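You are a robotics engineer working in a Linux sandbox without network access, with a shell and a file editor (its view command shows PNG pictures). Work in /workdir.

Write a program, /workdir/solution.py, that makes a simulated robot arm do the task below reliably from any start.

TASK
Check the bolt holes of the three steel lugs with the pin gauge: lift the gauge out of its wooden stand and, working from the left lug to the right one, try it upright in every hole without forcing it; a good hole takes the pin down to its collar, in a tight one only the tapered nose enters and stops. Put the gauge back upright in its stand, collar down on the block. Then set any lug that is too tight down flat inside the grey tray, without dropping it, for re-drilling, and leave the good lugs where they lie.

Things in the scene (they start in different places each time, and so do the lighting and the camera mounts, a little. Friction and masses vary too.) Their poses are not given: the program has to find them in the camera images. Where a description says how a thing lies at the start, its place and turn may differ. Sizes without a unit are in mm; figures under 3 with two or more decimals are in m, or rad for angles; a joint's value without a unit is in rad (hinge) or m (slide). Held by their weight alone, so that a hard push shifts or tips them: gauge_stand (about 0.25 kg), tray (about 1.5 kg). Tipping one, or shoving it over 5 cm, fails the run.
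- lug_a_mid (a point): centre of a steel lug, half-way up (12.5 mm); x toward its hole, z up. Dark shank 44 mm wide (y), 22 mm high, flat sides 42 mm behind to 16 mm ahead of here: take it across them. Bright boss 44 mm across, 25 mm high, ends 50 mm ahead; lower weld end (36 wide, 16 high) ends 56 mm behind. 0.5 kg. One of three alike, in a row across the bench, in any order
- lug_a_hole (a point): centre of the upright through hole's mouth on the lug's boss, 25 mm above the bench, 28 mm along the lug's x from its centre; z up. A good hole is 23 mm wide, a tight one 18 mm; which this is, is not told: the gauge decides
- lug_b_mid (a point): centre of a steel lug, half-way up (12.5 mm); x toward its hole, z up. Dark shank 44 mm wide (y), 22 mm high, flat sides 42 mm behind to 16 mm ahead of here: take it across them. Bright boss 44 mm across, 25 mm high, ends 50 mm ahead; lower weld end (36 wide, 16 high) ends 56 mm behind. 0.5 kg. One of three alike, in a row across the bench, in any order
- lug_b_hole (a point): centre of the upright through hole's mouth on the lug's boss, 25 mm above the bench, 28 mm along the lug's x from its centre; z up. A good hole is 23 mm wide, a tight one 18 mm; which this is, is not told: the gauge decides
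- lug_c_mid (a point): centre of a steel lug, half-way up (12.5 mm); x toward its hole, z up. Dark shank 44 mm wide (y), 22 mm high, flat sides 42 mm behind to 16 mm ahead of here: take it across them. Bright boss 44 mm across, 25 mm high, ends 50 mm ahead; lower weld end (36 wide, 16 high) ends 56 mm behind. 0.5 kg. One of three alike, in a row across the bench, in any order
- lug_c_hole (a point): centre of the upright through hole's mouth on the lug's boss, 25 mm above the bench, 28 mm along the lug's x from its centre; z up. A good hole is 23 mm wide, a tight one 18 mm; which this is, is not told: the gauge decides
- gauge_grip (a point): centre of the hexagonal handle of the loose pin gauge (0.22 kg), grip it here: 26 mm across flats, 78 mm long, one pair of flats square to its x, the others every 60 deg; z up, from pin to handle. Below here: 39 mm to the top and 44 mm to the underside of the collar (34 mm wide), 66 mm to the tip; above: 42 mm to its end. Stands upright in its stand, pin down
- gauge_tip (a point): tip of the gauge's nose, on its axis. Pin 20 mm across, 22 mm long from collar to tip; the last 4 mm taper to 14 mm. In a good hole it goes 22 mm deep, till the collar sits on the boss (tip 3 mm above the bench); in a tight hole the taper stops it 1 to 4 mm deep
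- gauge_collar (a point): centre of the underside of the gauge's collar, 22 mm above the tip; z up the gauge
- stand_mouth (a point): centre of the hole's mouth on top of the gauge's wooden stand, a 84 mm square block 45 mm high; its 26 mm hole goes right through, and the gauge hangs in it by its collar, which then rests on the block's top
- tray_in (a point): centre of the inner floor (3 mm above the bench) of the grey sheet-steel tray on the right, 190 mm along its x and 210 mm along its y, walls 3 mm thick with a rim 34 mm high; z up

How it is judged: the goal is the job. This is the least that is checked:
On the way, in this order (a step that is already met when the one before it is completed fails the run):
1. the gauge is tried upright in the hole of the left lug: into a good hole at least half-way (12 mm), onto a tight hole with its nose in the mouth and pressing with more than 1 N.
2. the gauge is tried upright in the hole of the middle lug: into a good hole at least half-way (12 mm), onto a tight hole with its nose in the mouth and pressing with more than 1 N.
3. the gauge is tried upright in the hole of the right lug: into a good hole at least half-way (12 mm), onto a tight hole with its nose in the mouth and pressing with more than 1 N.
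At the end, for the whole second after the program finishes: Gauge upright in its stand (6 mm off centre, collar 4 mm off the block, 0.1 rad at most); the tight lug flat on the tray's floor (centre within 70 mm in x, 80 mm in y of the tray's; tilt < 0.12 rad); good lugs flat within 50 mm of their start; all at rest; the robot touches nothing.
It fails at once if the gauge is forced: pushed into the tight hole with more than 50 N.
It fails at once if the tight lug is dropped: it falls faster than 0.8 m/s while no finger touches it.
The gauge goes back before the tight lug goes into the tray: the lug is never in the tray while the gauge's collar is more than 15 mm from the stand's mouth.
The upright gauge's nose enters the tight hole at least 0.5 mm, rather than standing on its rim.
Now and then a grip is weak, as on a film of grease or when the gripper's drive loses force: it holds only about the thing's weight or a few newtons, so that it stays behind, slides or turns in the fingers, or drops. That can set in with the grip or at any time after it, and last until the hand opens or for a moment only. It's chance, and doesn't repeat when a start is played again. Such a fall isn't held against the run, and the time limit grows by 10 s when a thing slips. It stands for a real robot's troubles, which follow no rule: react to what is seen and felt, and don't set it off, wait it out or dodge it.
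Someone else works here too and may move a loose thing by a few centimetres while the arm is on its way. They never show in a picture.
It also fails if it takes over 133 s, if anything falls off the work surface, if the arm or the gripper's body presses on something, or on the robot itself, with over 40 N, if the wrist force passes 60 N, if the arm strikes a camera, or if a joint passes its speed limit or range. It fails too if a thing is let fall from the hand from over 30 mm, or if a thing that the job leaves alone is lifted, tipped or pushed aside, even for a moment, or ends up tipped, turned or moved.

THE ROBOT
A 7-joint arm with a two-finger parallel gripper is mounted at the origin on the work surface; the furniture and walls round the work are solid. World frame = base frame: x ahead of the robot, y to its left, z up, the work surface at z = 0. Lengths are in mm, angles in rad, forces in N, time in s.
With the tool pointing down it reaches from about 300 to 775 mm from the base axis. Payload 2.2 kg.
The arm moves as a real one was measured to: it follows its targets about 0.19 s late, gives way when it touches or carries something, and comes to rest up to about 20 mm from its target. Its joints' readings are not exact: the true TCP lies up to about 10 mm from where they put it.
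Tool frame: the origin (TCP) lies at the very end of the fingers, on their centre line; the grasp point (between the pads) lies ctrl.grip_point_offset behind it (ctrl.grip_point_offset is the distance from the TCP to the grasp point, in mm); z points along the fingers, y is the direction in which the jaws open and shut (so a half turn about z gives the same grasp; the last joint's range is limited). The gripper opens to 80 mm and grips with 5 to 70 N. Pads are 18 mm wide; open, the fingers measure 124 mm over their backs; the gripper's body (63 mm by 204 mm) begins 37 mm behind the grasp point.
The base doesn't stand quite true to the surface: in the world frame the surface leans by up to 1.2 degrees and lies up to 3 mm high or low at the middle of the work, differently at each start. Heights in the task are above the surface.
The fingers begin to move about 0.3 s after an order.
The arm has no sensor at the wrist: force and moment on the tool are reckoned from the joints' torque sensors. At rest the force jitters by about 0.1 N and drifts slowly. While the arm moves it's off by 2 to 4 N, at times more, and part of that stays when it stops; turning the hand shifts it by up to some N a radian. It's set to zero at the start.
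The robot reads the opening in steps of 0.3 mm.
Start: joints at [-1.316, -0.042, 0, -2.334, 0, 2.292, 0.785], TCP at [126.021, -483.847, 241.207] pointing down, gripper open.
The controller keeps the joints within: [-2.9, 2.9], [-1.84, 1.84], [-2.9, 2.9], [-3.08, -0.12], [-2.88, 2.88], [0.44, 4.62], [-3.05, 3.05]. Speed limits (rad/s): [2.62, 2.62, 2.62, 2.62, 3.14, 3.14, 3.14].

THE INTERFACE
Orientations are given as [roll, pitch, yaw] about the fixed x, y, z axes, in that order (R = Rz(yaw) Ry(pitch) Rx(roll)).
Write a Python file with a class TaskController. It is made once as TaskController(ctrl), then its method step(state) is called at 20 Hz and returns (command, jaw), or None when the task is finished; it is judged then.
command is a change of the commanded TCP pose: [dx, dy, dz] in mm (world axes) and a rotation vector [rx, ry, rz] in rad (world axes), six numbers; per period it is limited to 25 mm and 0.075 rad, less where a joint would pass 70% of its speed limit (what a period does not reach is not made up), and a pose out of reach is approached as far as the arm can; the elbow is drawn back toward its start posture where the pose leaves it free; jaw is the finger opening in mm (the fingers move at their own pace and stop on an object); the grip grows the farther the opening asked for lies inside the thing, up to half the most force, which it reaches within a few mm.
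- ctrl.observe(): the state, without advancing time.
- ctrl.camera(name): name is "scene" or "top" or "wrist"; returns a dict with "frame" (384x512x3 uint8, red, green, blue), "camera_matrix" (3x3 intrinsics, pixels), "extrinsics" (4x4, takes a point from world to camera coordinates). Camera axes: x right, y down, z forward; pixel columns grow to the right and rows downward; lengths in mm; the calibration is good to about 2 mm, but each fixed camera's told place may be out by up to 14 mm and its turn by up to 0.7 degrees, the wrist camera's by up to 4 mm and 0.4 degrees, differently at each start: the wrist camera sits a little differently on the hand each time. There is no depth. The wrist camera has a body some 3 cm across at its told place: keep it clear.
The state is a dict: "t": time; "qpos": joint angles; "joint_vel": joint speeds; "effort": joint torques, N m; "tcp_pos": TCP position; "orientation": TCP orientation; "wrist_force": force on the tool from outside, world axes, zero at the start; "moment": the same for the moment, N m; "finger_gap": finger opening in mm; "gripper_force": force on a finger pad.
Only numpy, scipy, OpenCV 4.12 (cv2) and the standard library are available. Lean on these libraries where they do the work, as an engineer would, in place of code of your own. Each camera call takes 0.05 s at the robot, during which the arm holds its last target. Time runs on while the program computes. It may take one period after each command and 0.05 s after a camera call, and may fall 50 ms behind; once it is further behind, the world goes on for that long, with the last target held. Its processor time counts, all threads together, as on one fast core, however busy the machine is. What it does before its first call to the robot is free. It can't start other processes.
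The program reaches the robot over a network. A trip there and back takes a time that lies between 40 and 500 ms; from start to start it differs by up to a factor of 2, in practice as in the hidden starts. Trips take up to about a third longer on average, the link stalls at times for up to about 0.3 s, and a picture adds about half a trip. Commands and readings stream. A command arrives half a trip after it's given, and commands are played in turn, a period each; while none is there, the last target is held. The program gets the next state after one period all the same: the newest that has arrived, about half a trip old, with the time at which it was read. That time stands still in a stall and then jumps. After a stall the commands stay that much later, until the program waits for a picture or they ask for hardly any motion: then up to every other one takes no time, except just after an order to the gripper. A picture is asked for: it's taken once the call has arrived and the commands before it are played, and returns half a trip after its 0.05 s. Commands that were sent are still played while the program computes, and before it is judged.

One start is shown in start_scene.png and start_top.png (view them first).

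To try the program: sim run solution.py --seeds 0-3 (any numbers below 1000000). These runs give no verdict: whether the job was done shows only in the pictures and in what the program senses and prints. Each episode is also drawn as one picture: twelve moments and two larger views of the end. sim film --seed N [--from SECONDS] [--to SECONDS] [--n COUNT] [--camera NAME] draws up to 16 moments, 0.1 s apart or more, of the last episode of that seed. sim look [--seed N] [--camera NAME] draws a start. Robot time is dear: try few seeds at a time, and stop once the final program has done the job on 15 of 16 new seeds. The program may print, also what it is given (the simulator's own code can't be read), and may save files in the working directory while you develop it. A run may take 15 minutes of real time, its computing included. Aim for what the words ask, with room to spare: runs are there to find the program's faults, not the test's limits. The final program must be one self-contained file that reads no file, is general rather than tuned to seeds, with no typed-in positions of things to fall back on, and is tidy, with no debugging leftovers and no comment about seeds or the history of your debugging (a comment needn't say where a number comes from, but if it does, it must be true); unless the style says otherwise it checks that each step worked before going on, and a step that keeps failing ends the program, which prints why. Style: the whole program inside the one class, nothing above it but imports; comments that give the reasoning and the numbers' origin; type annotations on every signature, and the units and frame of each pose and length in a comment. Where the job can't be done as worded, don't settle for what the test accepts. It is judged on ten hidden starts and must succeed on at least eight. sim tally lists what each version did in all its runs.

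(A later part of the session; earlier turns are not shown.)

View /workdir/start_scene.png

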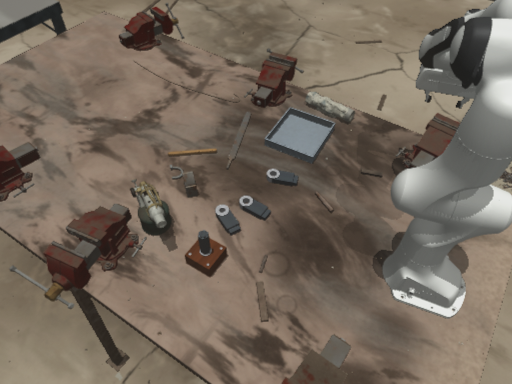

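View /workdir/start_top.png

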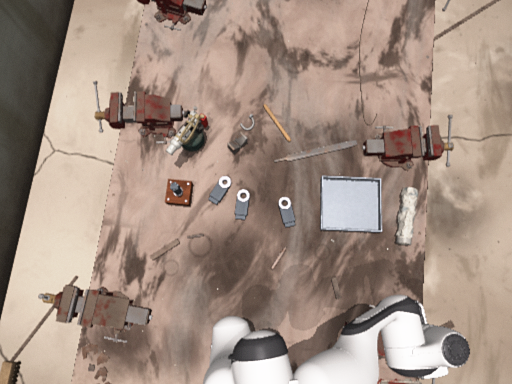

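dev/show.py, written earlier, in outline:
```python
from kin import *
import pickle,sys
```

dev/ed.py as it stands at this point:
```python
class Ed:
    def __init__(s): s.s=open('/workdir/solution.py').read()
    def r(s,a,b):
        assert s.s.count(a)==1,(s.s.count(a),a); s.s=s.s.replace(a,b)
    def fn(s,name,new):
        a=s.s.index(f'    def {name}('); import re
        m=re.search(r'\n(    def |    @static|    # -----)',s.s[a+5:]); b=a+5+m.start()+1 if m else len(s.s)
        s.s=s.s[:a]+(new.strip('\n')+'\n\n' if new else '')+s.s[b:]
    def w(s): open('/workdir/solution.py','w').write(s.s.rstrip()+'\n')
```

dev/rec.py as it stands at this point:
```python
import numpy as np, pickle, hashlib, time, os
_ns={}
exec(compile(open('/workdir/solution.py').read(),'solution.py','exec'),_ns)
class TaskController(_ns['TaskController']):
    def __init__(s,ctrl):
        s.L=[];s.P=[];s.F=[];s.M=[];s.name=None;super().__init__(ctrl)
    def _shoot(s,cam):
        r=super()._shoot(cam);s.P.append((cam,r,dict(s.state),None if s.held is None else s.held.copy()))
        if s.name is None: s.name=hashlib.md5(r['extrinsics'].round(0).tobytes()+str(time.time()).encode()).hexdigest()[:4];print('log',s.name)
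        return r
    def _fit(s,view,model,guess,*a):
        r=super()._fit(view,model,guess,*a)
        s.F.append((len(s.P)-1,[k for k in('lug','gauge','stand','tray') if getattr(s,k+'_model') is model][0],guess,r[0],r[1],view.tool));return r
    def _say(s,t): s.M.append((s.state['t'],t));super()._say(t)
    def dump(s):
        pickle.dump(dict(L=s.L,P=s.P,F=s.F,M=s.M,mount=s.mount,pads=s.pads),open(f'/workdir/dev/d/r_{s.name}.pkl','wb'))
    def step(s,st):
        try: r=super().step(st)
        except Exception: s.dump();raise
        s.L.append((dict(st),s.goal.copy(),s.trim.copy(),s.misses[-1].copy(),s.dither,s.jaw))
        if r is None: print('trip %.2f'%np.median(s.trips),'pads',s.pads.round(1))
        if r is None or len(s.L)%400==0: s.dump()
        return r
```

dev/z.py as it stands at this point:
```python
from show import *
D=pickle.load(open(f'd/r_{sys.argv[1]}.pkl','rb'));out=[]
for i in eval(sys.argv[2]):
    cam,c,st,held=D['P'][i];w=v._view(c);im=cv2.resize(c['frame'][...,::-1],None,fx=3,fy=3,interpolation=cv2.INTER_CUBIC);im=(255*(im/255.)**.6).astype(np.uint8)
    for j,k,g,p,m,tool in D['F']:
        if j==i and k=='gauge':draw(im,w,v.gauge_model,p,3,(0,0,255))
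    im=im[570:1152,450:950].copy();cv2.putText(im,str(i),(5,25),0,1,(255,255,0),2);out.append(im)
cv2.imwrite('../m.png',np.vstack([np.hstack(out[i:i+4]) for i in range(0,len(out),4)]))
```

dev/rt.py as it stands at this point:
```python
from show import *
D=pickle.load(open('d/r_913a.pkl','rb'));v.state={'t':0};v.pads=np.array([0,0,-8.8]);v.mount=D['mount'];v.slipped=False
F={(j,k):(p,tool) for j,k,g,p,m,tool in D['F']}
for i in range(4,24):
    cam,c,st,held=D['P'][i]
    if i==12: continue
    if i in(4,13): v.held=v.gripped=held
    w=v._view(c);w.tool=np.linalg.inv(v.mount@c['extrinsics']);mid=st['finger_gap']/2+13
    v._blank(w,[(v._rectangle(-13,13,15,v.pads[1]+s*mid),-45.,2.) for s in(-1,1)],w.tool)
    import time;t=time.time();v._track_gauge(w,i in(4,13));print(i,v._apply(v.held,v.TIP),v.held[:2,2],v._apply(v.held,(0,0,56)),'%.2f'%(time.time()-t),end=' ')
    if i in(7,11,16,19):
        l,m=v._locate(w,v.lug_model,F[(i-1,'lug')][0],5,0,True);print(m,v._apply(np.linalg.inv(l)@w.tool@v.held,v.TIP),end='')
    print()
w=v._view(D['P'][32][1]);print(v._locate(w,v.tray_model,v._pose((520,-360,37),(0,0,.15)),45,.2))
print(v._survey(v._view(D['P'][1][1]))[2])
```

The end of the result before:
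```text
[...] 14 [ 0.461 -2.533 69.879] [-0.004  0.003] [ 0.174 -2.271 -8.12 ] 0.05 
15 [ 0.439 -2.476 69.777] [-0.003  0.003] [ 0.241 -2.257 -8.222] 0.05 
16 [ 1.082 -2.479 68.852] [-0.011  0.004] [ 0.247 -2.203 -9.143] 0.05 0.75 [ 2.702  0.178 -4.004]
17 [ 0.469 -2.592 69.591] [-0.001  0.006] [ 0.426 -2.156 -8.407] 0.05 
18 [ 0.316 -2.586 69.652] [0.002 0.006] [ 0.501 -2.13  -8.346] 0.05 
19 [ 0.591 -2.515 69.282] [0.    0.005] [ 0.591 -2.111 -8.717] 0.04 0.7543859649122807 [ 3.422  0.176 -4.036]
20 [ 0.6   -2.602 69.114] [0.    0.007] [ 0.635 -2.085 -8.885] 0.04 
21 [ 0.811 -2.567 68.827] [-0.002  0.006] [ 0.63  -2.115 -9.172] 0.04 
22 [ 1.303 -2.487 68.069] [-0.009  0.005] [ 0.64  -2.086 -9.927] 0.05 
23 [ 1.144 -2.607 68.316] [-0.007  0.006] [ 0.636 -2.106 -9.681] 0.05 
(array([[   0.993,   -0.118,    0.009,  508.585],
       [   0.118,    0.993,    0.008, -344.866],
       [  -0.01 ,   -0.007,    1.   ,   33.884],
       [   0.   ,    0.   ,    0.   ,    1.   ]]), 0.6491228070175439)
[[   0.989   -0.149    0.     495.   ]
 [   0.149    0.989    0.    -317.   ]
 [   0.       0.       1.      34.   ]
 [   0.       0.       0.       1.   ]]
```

```bash
cd /workdir/dev; cat > rt2.py <<'E'
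from show import *
D=pickle.load(open('d/r_913a.pkl','rb'));v.pads=np.array([0,-2.5,-8.8]);v.mount=D['mount']
F={(j,k):(p,tool) for j,k,g,p,m,tool in D['F']}
def view(i,gam):
    cam,c,st,held=D['P'][i];w=v._view(c);w.colour=(w.colour/128)**gam*128;w.tool=np.linalg.inv(v.mount@c['extrinsics']);mid=st['finger_gap']/2+13
    v._blank(w,[(v._rectangle(-13,13,15,v.pads[1]+s*mid),-45.,2.) for s in(-1,1)],w.tool);return w
def fit(w,m,p,sl):
    for _ in range(3): p,s=v._fit(w,m,p,sl)
    return p
for gam in(.45,1,1.6,2.2):
    print('gamma',gam)
    for i,k in[(2,'stand'),(24,'stand'),(23,'stand'),(2,'gauge'),(3,'gauge'),(24,'gauge'),(25,'lug'),(26,'lug'),(14,'lug'),(17,'lug'),(18,'lug')]:
        w=view(i,gam)
        if k=='lug' and i<20: v._blank(w,v.gauge_model.solids,F[(i,'gauge')][0])
        print(f'{k}{i} %.1f'%fit(w,getattr(v,k+'_model'),F[(i,k)][0],(5,5,5,.01,.01,.1))[2,3],end=' ')
    print();R=[]
    for i in range(13,24):
        w=view(i,gam);h=np.linalg.inv(w.tool)@fit(w,v.gauge_model,w.tool@np.linalg.inv(F[(15,'gauge')][1])@F[(15,'gauge')][0],(5,5,5,.05,.05,.1));R.append([*v._apply(h,v.TIP)[[0,2]],h[0,2]])
    print(np.array(R).T)
E
OMP_NUM_THREADS=1 python3 rt2.py
```

```text
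gamma 0.45
stand2 48.0 stand24 49.1 stand23 49.3 gauge2 47.9 gauge3 49.0 gauge24 49.1 lug25 26.6 lug26 28.3 lug14 31.1 lug17 30.3 lug18 29.4 
[[ 1.271  2.486  1.434  2.39   2.539  2.166  2.475  2.389  2.784  2.795  1.937]
 [68.663 68.65  68.854 68.591 68.626 68.647 68.206 68.473 68.684 68.58  67.911]
 [-0.017 -0.055 -0.025 -0.051 -0.057 -0.045 -0.048 -0.05  -0.065 -0.064 -0.028]]
gamma 1
stand2 48.6 stand24 49.7 stand23 49.5 gauge2 48.3 gauge3 48.9 gauge24 49.4 lug25 26.1 lug26 28.3 lug14 31.2 lug17 30.4 lug18 29.7 
[[ 1.358  2.557  2.192  2.605  2.583  2.433  2.696  2.452  2.695  2.749  1.271]
 [68.734 68.545 68.306 68.279 68.69  68.616 67.965 68.419 68.692 68.293 68.723]
 [-0.02  -0.055 -0.04  -0.052 -0.058 -0.052 -0.051 -0.05  -0.061 -0.057 -0.016]]
gamma 1.6
stand2 49.0 stand24 49.9 stand23 49.7 gauge2 48.6 gauge3 48.8 gauge24 49.7 lug25 25.3 lug26 28.2 lug14 31.1 lug17 30.4 lug18 29.9 
[[ 2.1    2.698  2.371  4.102  2.622  2.467  2.72   2.601  2.633  2.709  1.198]
 [68.82  68.209 68.218 68.027 68.674 68.507 67.805 68.366 68.711 68.074 68.552]
 [-0.043 -0.054 -0.044 -0.095 -0.057 -0.051 -0.049 -0.054 -0.058 -0.053 -0.011]]
gamma 2.2
stand2 49.2 stand24 50.0 stand23 49.7 gauge2 48.7 gauge3 48.8 gauge24 49.9 lug25 24.6 lug26 28.0 lug14 31.2 lug17 30.5 lug18 30.1 
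[[ 1.902  2.851  2.372  2.611  2.634  2.51   2.656  2.741  2.552  2.627  1.177]
 [69.315 67.852 68.22  68.193 68.731 68.337 67.823 68.212 68.637 68.174 68.366]
 [-0.042 -0.053 -0.043 -0.049 -0.057 -0.049 -0.045 -0.055 -0.053 -0.05  -0.007]]
```

```bash
cd /workdir/dev; python3 - <<'E'
from ed import Ed
e=Ed()
e.r("""    # The handle is gripped 12 mm above its centre (44): its end, 42 above the centre, then stays
    # 7 mm clear of the gripper's body, which begins 37 behind the grasp point.
    GRIP_HEIGHT = 56.0""","""    # The handle is gripped 18 mm above its centre (44). Its end then stays 13 mm clear of the gripper's
    # body, and its top corner shows in the wrist picture, from which its lean in the hand is read.
    GRIP_HEIGHT = 62.0""")
e.r("(0.1, sideways, 3, 0.02, 0.05, 0.03)","(0.7, sideways, 3, 0.02, 0.05, 0.03)")
e.r("(5.0, 3.0, 2.0, 1.5, 1.5)","(5.0, 3.0, 2.0, 2.0, 1.5, 1.5)")
e.r("""        self.gauge = self._tool() @ self.held
        yield from self._release(46.0)""","""        self.gauge = self._stood(self._tool() @ self.held, support)
        yield from self._release(46.0)""")
e.r("""def _regrip(self) -> Generator:
        \"\"\"Let go of the gauge, which has slipped and now hangs in a hole by its collar, and grip it afresh.\"\"\"""","""def _regrip(self, support: np.ndarray) -> Generator:
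        \"\"\"Let go of the gauge, which has slipped and now hangs in a lug (world pose), and grip it afresh.\"\"\"""")
e.r("self._regrip()","self._regrip(self.lugs[len(good) - 1])")
e.r("""        self.gauge = self._tool() @ self.held
        yield from self._release(70.0)""","""        self.gauge = self._stood(self._tool() @ self.held, self.stand)
        yield from self._release(70.0)""")
e.r("    def _gauge_grasp(",'''    def _stood(self, gauge: np.ndarray, support: np.ndarray) -> np.ndarray:
        """A world pose of the gauge, set upright with its collar on a hole's mouth (world pose)."""
        seat = np.linalg.inv(support) @ gauge
        return support @ self._pose((seat[0, 3], seat[1, 3], 0), (0, 0, self._yaw(seat)))

    def _gauge_grasp(''')
e.w()
E
cd ..; time sim run dev/rec.py --seeds 2-5
```

```text
seed 2: ran (82.93 s, 0.38 s of it while the program computed)
  peaks (forces smoothed over 0.04 s; joint_speed as a share of its limit): {'wrist_N': 7.88, 'joint_speed': 0.38}; upsets: ['lug_b was moved 19 mm at 15.2 s']
  printed:
    log 0090
      16.0 s  the gauge has slipped in the fingers
      22.2 s  lug 1: 28.6 mm deep, 3.7 mm off centre, 5 N: good
      22.2 s  taking a new grip
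      36.5 s  lug 2: 2.5 mm deep, 0.6 mm off centre, 7 N: tight
      45.1 s  lug 3: 23.2 mm deep, 1.9 mm off centre, 6 N: good
      59.6 s  the gauge is back in its stand
      81.3 s  lug 2 lies in the tray, (16, -3) mm from its middle
      81.3 s  done: gauge in its stand, 1 lug(s) in the tray
    trip 0.41 pads [ 0.   1.4 -8.8]
seed 3: ran (77.39 s, 0.71 s of it while the program computed)
  peaks (forces smoothed over 0.04 s; joint_speed as a share of its limit): {'wrist_N': 7.73, 'joint_speed': 0.39}; upsets: ['lug_b was moved 25 mm at 3.9 s']
  printed:
    log 0e7a
      22.8 s  the gauge has slipped in the fingers
      22.8 s  lug 1: 26.2 mm deep, 4.2 mm off centre, 5 N: no clear verdict; trying again
      29.9 s  lug 1: 26.0 mm deep, 3.2 mm off centre, 6 N: good
      29.9 s  taking a new grip
      42.8 s  the gauge has slipped in the fingers
      42.8 s  lug 2: 24.3 mm deep, 2.6 mm off centre, 3 N: good
      42.8 s  taking a new grip
      48.6 s  the gauge has slipped in the fingers
      56.6 s  lug 3: 3.7 mm deep, 1.7 mm off centre, 5 N: no clear verdict; trying again
      62.8 s  lug 3: 3.8 mm deep, 1.7 mm off centre, 7 N: no clear verdict; trying again
      69.6 s  lug 3: 3.6 mm deep, 1.8 mm off centre, 7 N: no clear verdict; trying again
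      75.8 s  giving up: lug 3: 4.0 mm deep, 1.9 mm off centre, 6 N: no clear verdict
    trip 0.37 pads [ 0.   0.6 -8.8]
seed 4: ran (50.12 s, 0.43 s of it while the program computed)
  peaks (forces smoothed over 0.04 s; joint_speed as a share of its limit): {'wrist_N': 11.45, 'joint_speed': 0.25}
  printed:
    log a6a6
      21.2 s  lug 1: 24.7 mm deep, 2.2 mm off centre, 4 N: good
      30.3 s  lug 2: 5.2 mm deep, 2.2 mm off centre, 6 N: no clear verdict; trying again
      36.4 s  lug 2: 4.0 mm deep, 1.8 mm off centre, 5 N: no clear verdict; trying again
      42.5 s  lug 2: 4.0 mm deep, 1.9 mm off centre, 10 N: no clear verdict; trying again
      48.6 s  the gauge has slipped in the fingers
      48.6 s  giving up: lug 2: 5.9 mm deep, 3.0 mm off centre, 5 N: no clear verdict
    trip 0.35 pads [ 0.   1.  -8.8]
seed 5: ran (41.37 s, 0.47 s of it while the program computed)
  peaks (forces smoothed over 0.04 s; joint_speed as a share of its limit): {'wrist_N': 13.97, 'joint_speed': 0.36}
  printed:
    log 987c
      21.6 s  lug 1: 7.4 mm deep, 2.6 mm off centre, 14 N: no clear verdict; trying again
      27.7 s  lug 1: 8.6 mm deep, 3.2 mm off centre, 14 N: no clear verdict; trying again
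      33.7 s  the gauge has slipped in the fingers
      33.7 s  lug 1: 9.4 mm deep, 3.6 mm off centre, 11 N: no clear verdict; trying again
      39.8 s  giving up: lug 1: 10.4 mm deep, 4.0 mm off centre, 13 N: no clear verdict
    trip 0.31 pads [ 0.   1.  -8.8]
seed 2 drawn, picture: /workdir/pics/film_8_2.png
seed 3 drawn, picture: /workdir/pics/film_8_3.png
seed 4 drawn, picture: /workdir/pics/film_8_4.png
seed 5 drawn, picture: /workdir/pics/film_8_5.png
4 run

real	7m14.077s
user	0m0.063s
sys	0m0.012s
```

```bash
cd /workdir/dev; python3 show.py 0090 0 47| cut -c1-150; python3 show.py 987c | cut -c1-150; sed -i 's/450:950/400:900/' z.py; python3 z.py 987c "[4,5,6,7,8,9,10,12]"; cp ../m.png ../m3.png;  python3 z.py 0090 "[4,5,6,7,8,9,10,12]"
```

View /workdir/m3.png

View /workdir/m.png

```text
2 1.9 tray 0.64 [ 480.704 -326.974   34.   ] [ 0. -0.] -0.056
3 6.8 stand 0.86 [548.656 324.664  52.091] [-0.009 -0.007] 0.348
3 6.8 gauge 0.91 [548.703 324.494  51.897] [-0.016 -0.018] -0.083 tip in tool [ 10.758  -7.59  144.905] [ 0.006 -0.016]
4 8.7 gauge 0.94 [548.996 324.063  52.22 ] [-0.017 -0.019] 3.058 tip in tool [-1.746  0.425 65.667] [ 0.008 -0.007]
5 13.8 gauge 0.87 [548.64  324.345  93.469] [-0.047 -0.011] 3.061 tip in tool [-2.302  0.786 74.885] [0.037 0.001]
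6 16.0 gauge 0.79 [500.363 161.186  88.032] [-0.011  0.006] 3.068 tip in tool [-4.955  0.605 80.949] [0.065 0.004]
6 16.0 lug 0.93 [494.286 171.615  29.592] [ 0.003 -0.   ] -0.188
7 22.2 gauge 0.73 [496.22  170.912  22.95 ] [-0.027  0.   ] 3.069 tip in tool [-7.482  0.498 85.647] [0.092 0.004]
7 22.2 lug 0.93 [493.226 171.723  29.536] [-0.  0.] -0.179
8 24.2 gauge 0.92 [494.096 171.705  29.557] [-0.02  -0.018] 3.079 tip in tool [ 1.411  4.945 73.873] [ 0.011 -0.028]
9 28.4 gauge 0.75 [493.52  170.718  78.762] [-0.006 -0.007] 3.085 tip in tool [ 0.185  0.596 75.656] [-0.011  0.011]
10 30.4 gauge 0.83 [489.174  35.552  76.787] [ 0.01  -0.005] 3.091 tip in tool [ 0.098  0.718 75.683] [-0.009  0.007]
10 30.4 lug 0.81 [489.774  29.316  28.169] [ 0.    -0.003] -0.443
11 31.5 gauge 0.79 [508.444  27.403  75.633] [ 0.002 -0.007] 3.081 tip in tool [ 0.07   0.823 75.725] [-0.008  0.004]
11 31.5 lug 0.83 [490.431  29.491  27.128] [ 0.002 -0.006] -0.445
12 36.5 gauge 0.86 [493.052  27.53   46.618] [-0.006 -0.009] 3.095 tip in tool [ 0.245  0.856 75.624] [-0.008  0.001]
12 36.5 lug 0.86 [492.67   27.957  27.123] [ 0.002 -0.008] -0.435
13 38.1 gauge 0.85 [490.444  29.385  74.139] [-0.021 -0.012] 3.091 tip in tool [-1.422  0.914 77.493] [ 0.018 -0.001]
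14 40.1 gauge 0.85 [566.449 -84.929  69.533] [-0.004 -0.001] 3.074 tip in tool [-1.568  0.974 77.436] [ 0.024 -0.002]
14 40.1 lug 0.79 [542.756 -77.924  26.053] [0.001 0.001] -0.046
15 45.1 gauge 0.81 [543.896 -78.488  24.835] [-0.006  0.   ] 3.085 tip in tool [-1.763  0.962 77.477] [ 0.028 -0.003]
15 45.1 lug 0.96 [542.138 -78.098  25.98 ] [-0.003  0.001] -0.022
2 1.5 tray 0.61 [ 454.141 -287.562   33.998] [-0. -0.] 0.084
3 6.4 stand 0.94 [523.641 366.199  52.151] [-0.011 -0.004] -0.113
3 6.4 gauge 0.90 [523.975 365.988  51.641] [-0.012 -0.019] -0.294 tip in tool [  0.848   4.002 145.548] [ 0.002 -0.017]
4 8.4 gauge 0.93 [524.651 367.211  52.122] [-0.015 -0.02 ] 2.846 tip in tool [-0.609  1.292 65.993] [ 0.005 -0.005]
5 13.2 gauge 0.84 [524.233 367.929  94.17 ] [-0.023 -0.016] 2.844 tip in tool [-1.006  1.367 74.858] [ 0.013 -0.003]
6 15.7 gauge 0.87 [551.525 105.406  92.163] [0.006 0.004] 2.858 tip in tool [-1.691  1.359 75.865] [ 0.023 -0.002]
6 15.7 lug 0.83 [541.952 117.257  29.974] [-0.002 -0.002] -0.750
7 21.6 gauge 0.89 [546.806 117.969  44.451] [-0.027 -0.002] 2.864 tip in tool [-2.109  1.207 76.155] [ 0.03 -0.  ]
7 21.6 lug 0.81 [544.88  118.788  29.8  ] [-0.012  0.001] -0.715
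8 23.0 gauge 0.95 [563.853 114.382  75.755] [-0.015 -0.   ] 2.858 tip in tool [-2.129  1.294 76.392] [ 0.031 -0.002]
8 23.0 lug 0.79 [545.758 119.073  30.209] [-0.012  0.001] -0.715
9 27.7 gauge 0.87 [550.893 120.022  43.533] [-0.035 -0.   ] 2.869 tip in tool [-2.465  1.201 77.133] [ 0.037 -0.001]
9 27.7 lug 0.83 [548.413 120.952  30.08 ] [-0.02   0.002] -0.674
10 29.1 gauge 0.95 [566.381 116.981  77.598] [-0.02  0.  ] 2.867 tip in tool [-2.076  1.307 76.125] [ 0.033 -0.002]
10 29.1 lug 0.78 [549.322 121.213  30.641] [-0.019  0.001] -0.673
11 33.7 gauge 0.86 [554.632 122.066  43.167] [-0.051  0.001] 2.875 tip in tool [-3.191  1.331 77.585] [ 0.047 -0.003]
11 33.7 lug 0.88 [552.045 123.051  30.5  ] [-0.025  0.006] -0.633
12 35.1 gauge 0.95 [569.933 119.438  78.733] [-0.015  0.005] 2.874 tip in tool [-2.284  1.322 76.398] [ 0.036 -0.002]
12 35.1 lug 0.76 [552.914 123.338  30.887] [-0.024  0.004] -0.633
13 39.8 gauge 0.79 [558.627 124.064  42.499] [-0.055  0.005] 2.880 tip in tool [-3.535  1.382 78.299] [ 0.053 -0.003]
13 39.8 lug 0.82 [555.652 125.103  30.772] [-0.029  0.008] -0.595
```

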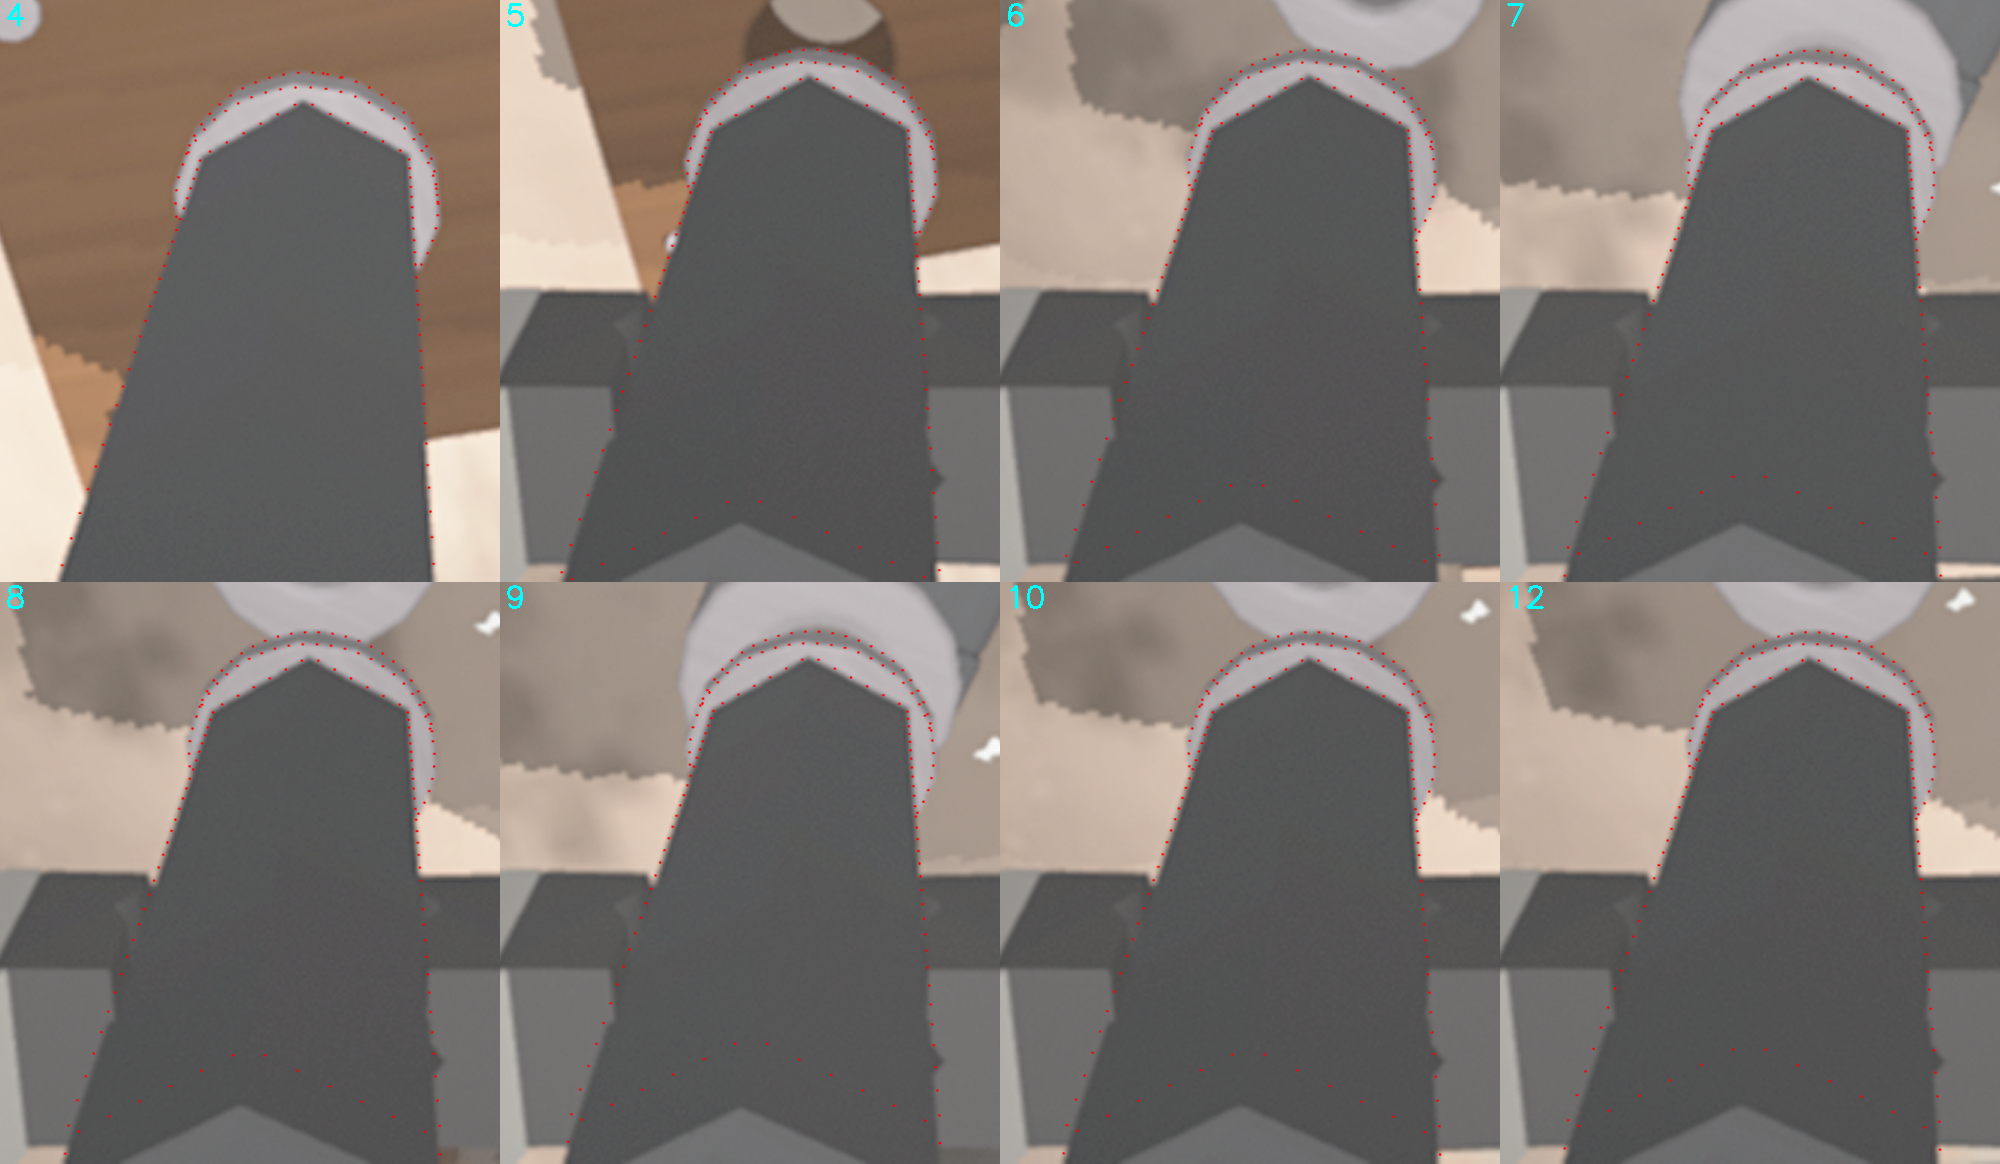

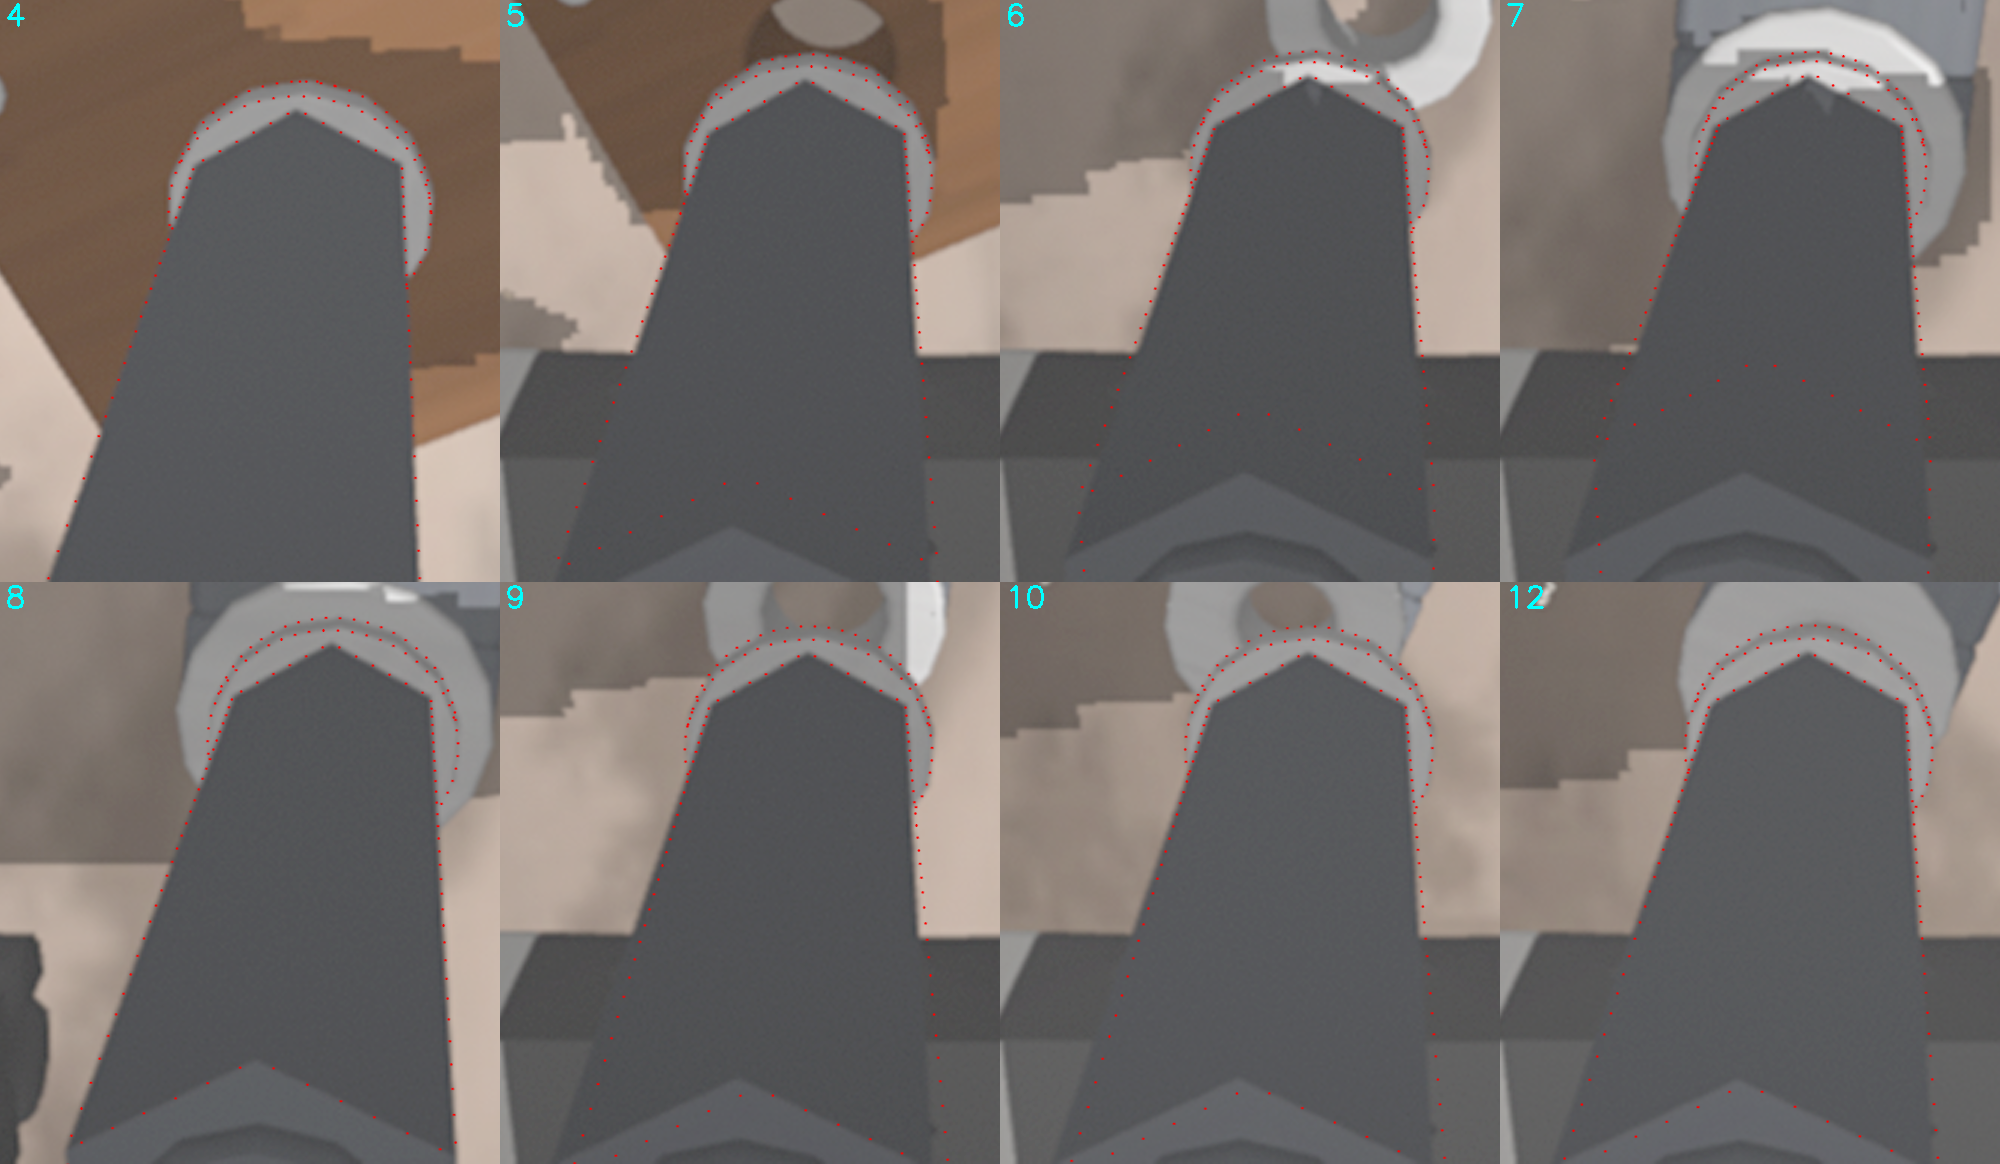

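```bash
cd /workdir/dev; python3 - <<'E'
from ed import Ed
e=Ed()
e.r("""              blur: float) -> np.ndarray:
        \"\"\"Of the world poses under each of the world shifts (mm), the one whose edges match best.
""","""              blur: float, least: float = -np.inf) -> np.ndarray:
        \"\"\"Of the world poses under each of the world shifts (mm), the one whose edges match best.

        If none scores more than least, the first pose is returned as it is.""")
e.r("best, best_score = poses[0], -np.inf","best, best_score = poses[0], least")
e.fn('_track_gauge','''
    def _track_gauge(self, view: SimpleNamespace, just_gripped: bool = False) -> None:
        """Measure the gauge in the hand, note whether it has slipped, and blank it out of the view."""
        guess = view.tool @ self.held
        across = np.arange(-5, 5.1) if just_gripped else [0]  # closing jaws centre it
        for swings, aside in ((np.arange(-0.06, 0.061, 0.02), [0]), (np.arange(-0.6, 0.61, 0.04), np.arange(-9, 10, 1.5))):
            shifts = self._grid(aside, across, np.arange(-32, 18, 1.5)) @ guess[:3, :3].T
            pose, match = self._refine_gauge(view, self._scan(view, self.gauge_model, self._swung(view, swings), shifts, 1.8))
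            if match > 0.7:  # else search as widely as a weak grip would let it slide and swing
                break
        if match < 0.5:
            raise RuntimeError(f"the gauge is not to be seen in the hand (match {match:.2f})")
        self.held = np.linalg.inv(view.tool) @ pose
        if not self.slipped and self._has_slipped(3.5, 0.15):
            self._say("the gauge has slipped in the fingers")
        if just_gripped:  # the gripped handle shows where the middle of the jaws lies in the camera's terms
            self.pads[1] = self._apply(self.held, (0, 0, self.GRIP_HEIGHT))[1]
        self._blank(view, self.gauge_model.solids, pose)

    def _refine_gauge(self, view: SimpleNamespace, pose: np.ndarray) -> tuple[np.ndarray, float]:
        """World pose and match of the held gauge, from a rough world pose."""
        # Seen nearly end on, its lean and its distance are easily confused. So the handle's foot is
        # fitted first, and then the gauge is swung about it until the faint top corner falls in place.
        slack = (10, 10, 15, 0.1, 0.15, 0.2)
        pose, _ = self._fit(view, self.gauge_model, pose, slack)
        swung = [pose @ self._pose((0, 0, 5), (0, angle, 0)) @ self._pose((0, 0, -5))
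                 for angle in (0, *np.arange(-0.12, 0.121, 0.005))]
        pose = self._scan(view, self.gauge_top, swung, np.zeros((1, 3)), 1.2, least=0.015)
        return self._fit(view, self.gauge_model, pose, slack)
''')
e.r("""        # Stand: origin""","""        self.gauge_top = SimpleNamespace(solids=[], marks=[(self.gauge_model.solids[0][0], 83.0)], pitch=1.5)
        # Stand: origin""")
e.w()
E
cat > rt.py <<'E'
from show import *
import time
for name in sys.argv[1:]:
  D=pickle.load(open(f'd/r_{name}.pkl','rb'));v.state={'t':0};v.pads=np.array([0,0,-8.8]);v.mount=D['mount'];v.slipped=True;print(name)
  F={(j,k):(p,tool) for j,k,g,p,m,tool in D['F']};new=True;fit=TC._fit;ms=[]
  def f(s,*a):
      r=fit(s,*a);ms.append(r[1]);return r
  TC._fit=f
  for i,(cam,c,st,held) in enumerate(D['P']):
    if held is None or st['finger_gap']>33: new=True;continue
    if new: v.held=v.gripped=held;print('  gripped',v._apply(v.held,v.TIP),v.held[:2,2])
    w=v._view(c);w.tool=np.linalg.inv(v.mount@c['extrinsics']);mid=st['finger_gap']/2+13
    v._blank(w,[(v._rectangle(-13,13,15,v.pads[1]+s*mid),-45.,2.) for s in(-1,1)],w.tool)
    t=time.time();v._track_gauge(w,new);new=False;print('  ',i,v._apply(v.held,v.TIP).round(1),v.held[:2,2],'m%.2f %.2fs g%.0f'%(ms[-1],time.time()-t,st['gripper_force']),end=' ')
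    for k in('lug','stand'):
      if (i,k) in F:
        tip=v._apply(np.linalg.inv(F[(i,k)][0])@w.tool@v.held,v.TIP)
        if tip[2]<1.5: print(k,(F[(i,k)][0][:3,:3]@tip).round(1),end='')
    print()
  TC._fit=fit
E
OMP_NUM_THREADS=1 python3 rt.py 0090 0e7a a6a6 987c 913a
```

```text
0090
  gripped [ 0.924 -0.331 74.251] [ 0.001 -0.002]
   5 [-0.7  1.1 74.1] [-0.005 -0.008] m0.93 0.16s g35 
   6 [-2.6  1.  79. ] [ 0.012 -0.005] m0.84 0.15s g35 
   7 [-2.5  0.9 78.6] [ 0.014 -0.003] m0.87 0.15s g35 lug [ -0.9  -0.2 -21.2]
  gripped [-1.045  1.591 75.88 ] [0.001 0.001]
   9 [-0.1  1.2 75.6] [-0.    -0.008] m0.85 0.15s g35 
   10 [-0.2  1.2 76. ] [-0.003 -0.008] m0.91 0.15s g35 
   11 [-0.2  1.2 75.9] [-0.002 -0.008] m0.89 0.15s g35 
   12 [ 0.   1.1 75.7] [-0.004 -0.007] m0.90 0.15s g35 lug [ 0.7  0.  -2.6]
   13 [-0.2  1.2 75.9] [-0.002 -0.007] m0.91 0.15s g35 
   14 [-0.2  1.2 75.8] [-0.002 -0.008] m0.90 0.14s g35 
   15 [-0.2  1.3 75.5] [ 0.001 -0.008] m0.90 0.15s g35 lug [  0.4  -0.  -21.2]
   16 [-0.2  1.2 75.9] [-0.003 -0.008] m0.87 0.15s g35 
   17 [-0.2  1.2 75.7] [-0.001 -0.007] m0.92 0.15s g35 
   18 [-0.3  1.2 75.7] [-0.    -0.009] m0.94 0.15s g35 stand [  1.9   1.1 -22.3]
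0e7a
  gripped [ 0.19   0.175 74.208] [ 0.004 -0.002]
   5 [-0.9  0.8 73.8] [ 0.003 -0.003] m0.86 0.16s g35 
   6 [-1.   0.9 74.1] [ 0.002 -0.006] m0.92 0.14s g35 
   7 [-1.2  0.8 73.9] [ 0.005 -0.004] m0.80 0.14s g35 lug [  0.7  -0.  -21. ]
   8 [-0.9  0.9 74. ] [ 0.002 -0.005] m0.92 0.14s g35 
   9 [-33.4  -1.5 108.6] [0.438 0.016] m0.50 0.38s g35 lug [ 30.5   9.4 -56.5]
  gripped [-0.175  0.894 74.571] [-0.    -0.001]
   11 [-1.7  0.5 76.2] [ 0.009 -0.001] m0.87 0.15s g35 
   12 [-1.7  0.6 76.1] [ 0.01  -0.001] m0.83 0.14s g35 
   13 [-1.9  0.5 75.8] [0.014 0.001] m0.84 0.14s g35 lug [  0.5  -0.4 -21.2]
  gripped [ 0.29   0.306 74.5  ] [-0. -0.]
   15 [-1.   0.3 77.4] [-0.018  0.002] m0.76 0.16s g35 
   16 [-2.1  0.4 77.6] [ 0.013 -0.002] m0.80 0.14s g35 
   17 [-1.   0.3 77.3] [-0.018  0.002] m0.76 0.13s g35 
   18 [-1.2  0.1 77.3] [-0.018  0.005] m0.76 0.14s g35 lug [-0.9 -0.  -2.1]
   19 [-1.1  0.7 76.9] [-0.009 -0.008] m0.75 0.15s g35 
   20 [-1.   0.3 77.5] [-0.022  0.004] m0.77 0.14s g35 lug [-0.8 -0.  -2.4]
   21 [-1.   0.6 76.8] [-0.01  -0.006] m0.79 0.14s g35 
   22 [-0.6  0.3 77.4] [-0.025  0.002] m0.79 0.14s g35 lug [-0.8 -0.  -2. ]
   23 [-2.7  0.3 78. ] [0.031 0.003] m0.79 0.15s g35 
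   24 [-1.   0.3 77.2] [-0.021  0.002] m0.77 0.13s g35 lug [-0.8 -0.  -2.2]
a6a6
  gripped [ 0.988 -0.383 74.352] [ 0.001 -0.002]
   5 [-0.5  0.7 74. ] [-0.002 -0.006] m0.93 0.21s g35 
   6 [-0.5  0.8 73.9] [-0.002 -0.007] m0.91 0.18s g35 
   7 [-0.6  0.8 73.4] [ 0.004 -0.006] m0.89 0.18s g35 lug [  0.1  -0.  -21.7]
   8 [-0.5  0.8 73.9] [-0.002 -0.007] m0.92 0.18s g35 
   9 [-0.5  0.8 74.2] [-0.004 -0.008] m0.82 0.15s g35 
   10 [-0.1  0.8 73.5] [-0.004 -0.006] m0.91 0.18s g35 lug [ 0.1  0.1 -2.6]
   11 [-0.5  0.8 74.2] [-0.004 -0.007] m0.84 0.19s g35 
   12 [-0.7  0.8 73.6] [ 0.002 -0.006] m0.91 0.13s g35 lug [-0.1  0.  -1.8]
   13 [-0.5  0.8 74.1] [-0.003 -0.007] m0.85 0.15s g35 
   14 [-0.1  0.8 73.5] [-0.005 -0.006] m0.88 0.13s g35 lug [-0.1  0.1 -1.6]
   15 [-0.5  0.8 74.2] [-0.004 -0.008] m0.84 0.15s g35 
   16 [-0.6  0.8 73.9] [-0.001 -0.007] m0.92 0.15s g35 lug [-0.2  0.  -1.8]
987c
  gripped [ 0.016  0.327 74.2  ] [ 0.002 -0.002]
   5 [-0.1  1.5 74.3] [-0.01  -0.006] m0.87 0.15s g35 
   6 [-0.1  1.5 74.5] [-0.012 -0.006] m0.85 0.14s g35 
   7 [-0.2  1.4 74.1] [-0.007 -0.004] m0.92 0.14s g35 lug [ 0.8 -0.1 -5.3]
   8 [-0.1  1.4 74.3] [-0.01  -0.005] m0.89 0.14s g35 
   9 [ 0.1  1.4 74.5] [-0.015 -0.005] m0.88 0.14s g35 lug [ 0.8 -0.1 -5.8]
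   10 [-0.1  1.5 74.3] [-0.01  -0.005] m0.88 0.14s g35 
   11 [-0.3  1.5 74.1] [-0.007 -0.005] m0.90 0.14s g35 lug [ 0.9 -0.1 -5.9]
   12 [-0.1  1.5 74.4] [-0.01  -0.006] m0.88 0.14s g35 
   13 [-0.2  1.5 74.2] [-0.009 -0.005] m0.88 0.14s g35 lug [ 0.9 -0.2 -6.2]
913a
  gripped [-0.097 -0.723 67.966] [ 0.003 -0.001]
   4 [-0.  -2.6 68.7] [-0.003  0.001] m0.96 0.15s g32 
   5 [-0.6 -2.7 69.1] [0.009 0.005] m0.82 0.14s g32 
   6 [-0.2 -2.7 69. ] [-0.001  0.003] m0.89 0.14s g32 
   7 [ 1.2 -2.9 66.8] [0.013 0.009] m0.90 0.14s g32 lug [  1.2  -0.5 -21.1]
   8 [-2.6 -2.6 67. ] [0.047 0.001] m0.85 0.14s g32 
   9 [-2.6 -2.5 66.7] [0.049 0.001] m0.86 0.14s g32 
   10 [-2.6 -2.5 66.8] [0.048 0.001] m0.92 0.14s g32 
   11 [ 0.7 -2.9 64.5] [0.045 0.007] m0.89 0.14s g32 lug [  0.3  -0.8 -21.5]
  gripped [ 0.004 -2.061 70.515] [ 0.    -0.004]
   13 [ 1.2 -2.6 68.8] [-0.015  0.007] m0.84 0.15s g35 
   14 [ 2.6 -2.2 68.5] [-0.055 -0.005] m0.83 0.14s g35 
   15 [ 2.3 -2.3 68.2] [-0.043  0.   ] m0.86 0.14s g35 
   16 [ 2.6 -2.2 68.2] [-0.053 -0.003] m0.87 0.15s g35 lug [ 4.8 -2.3 -3.5]
   17 [ 2.6 -2.1 68.7] [-0.057 -0.009] m0.86 0.15s g35 
   18 [ 2.4 -2.1 68.6] [-0.052 -0.006] m0.83 0.14s g35 
   19 [ 2.7 -2.3 68. ] [-0.051  0.   ] m0.90 0.14s g35 lug [ 1.2 -0.6 -2.9]
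   20 [ 2.5 -2.2 68.5] [-0.051 -0.005] m0.83 0.14s g35 
   21 [ 2.7 -2.2 68.6] [-0.061 -0.006] m0.84 0.14s g35 
   22 [ 2.9 -2.3 68.1] [-0.058 -0.002] m0.90 0.14s g35 
   23 [ 1.3 -2.7 68.7] [-0.016  0.006] m0.89 0.14s g35 stand [  3.6  -0.8 -22.7]
```

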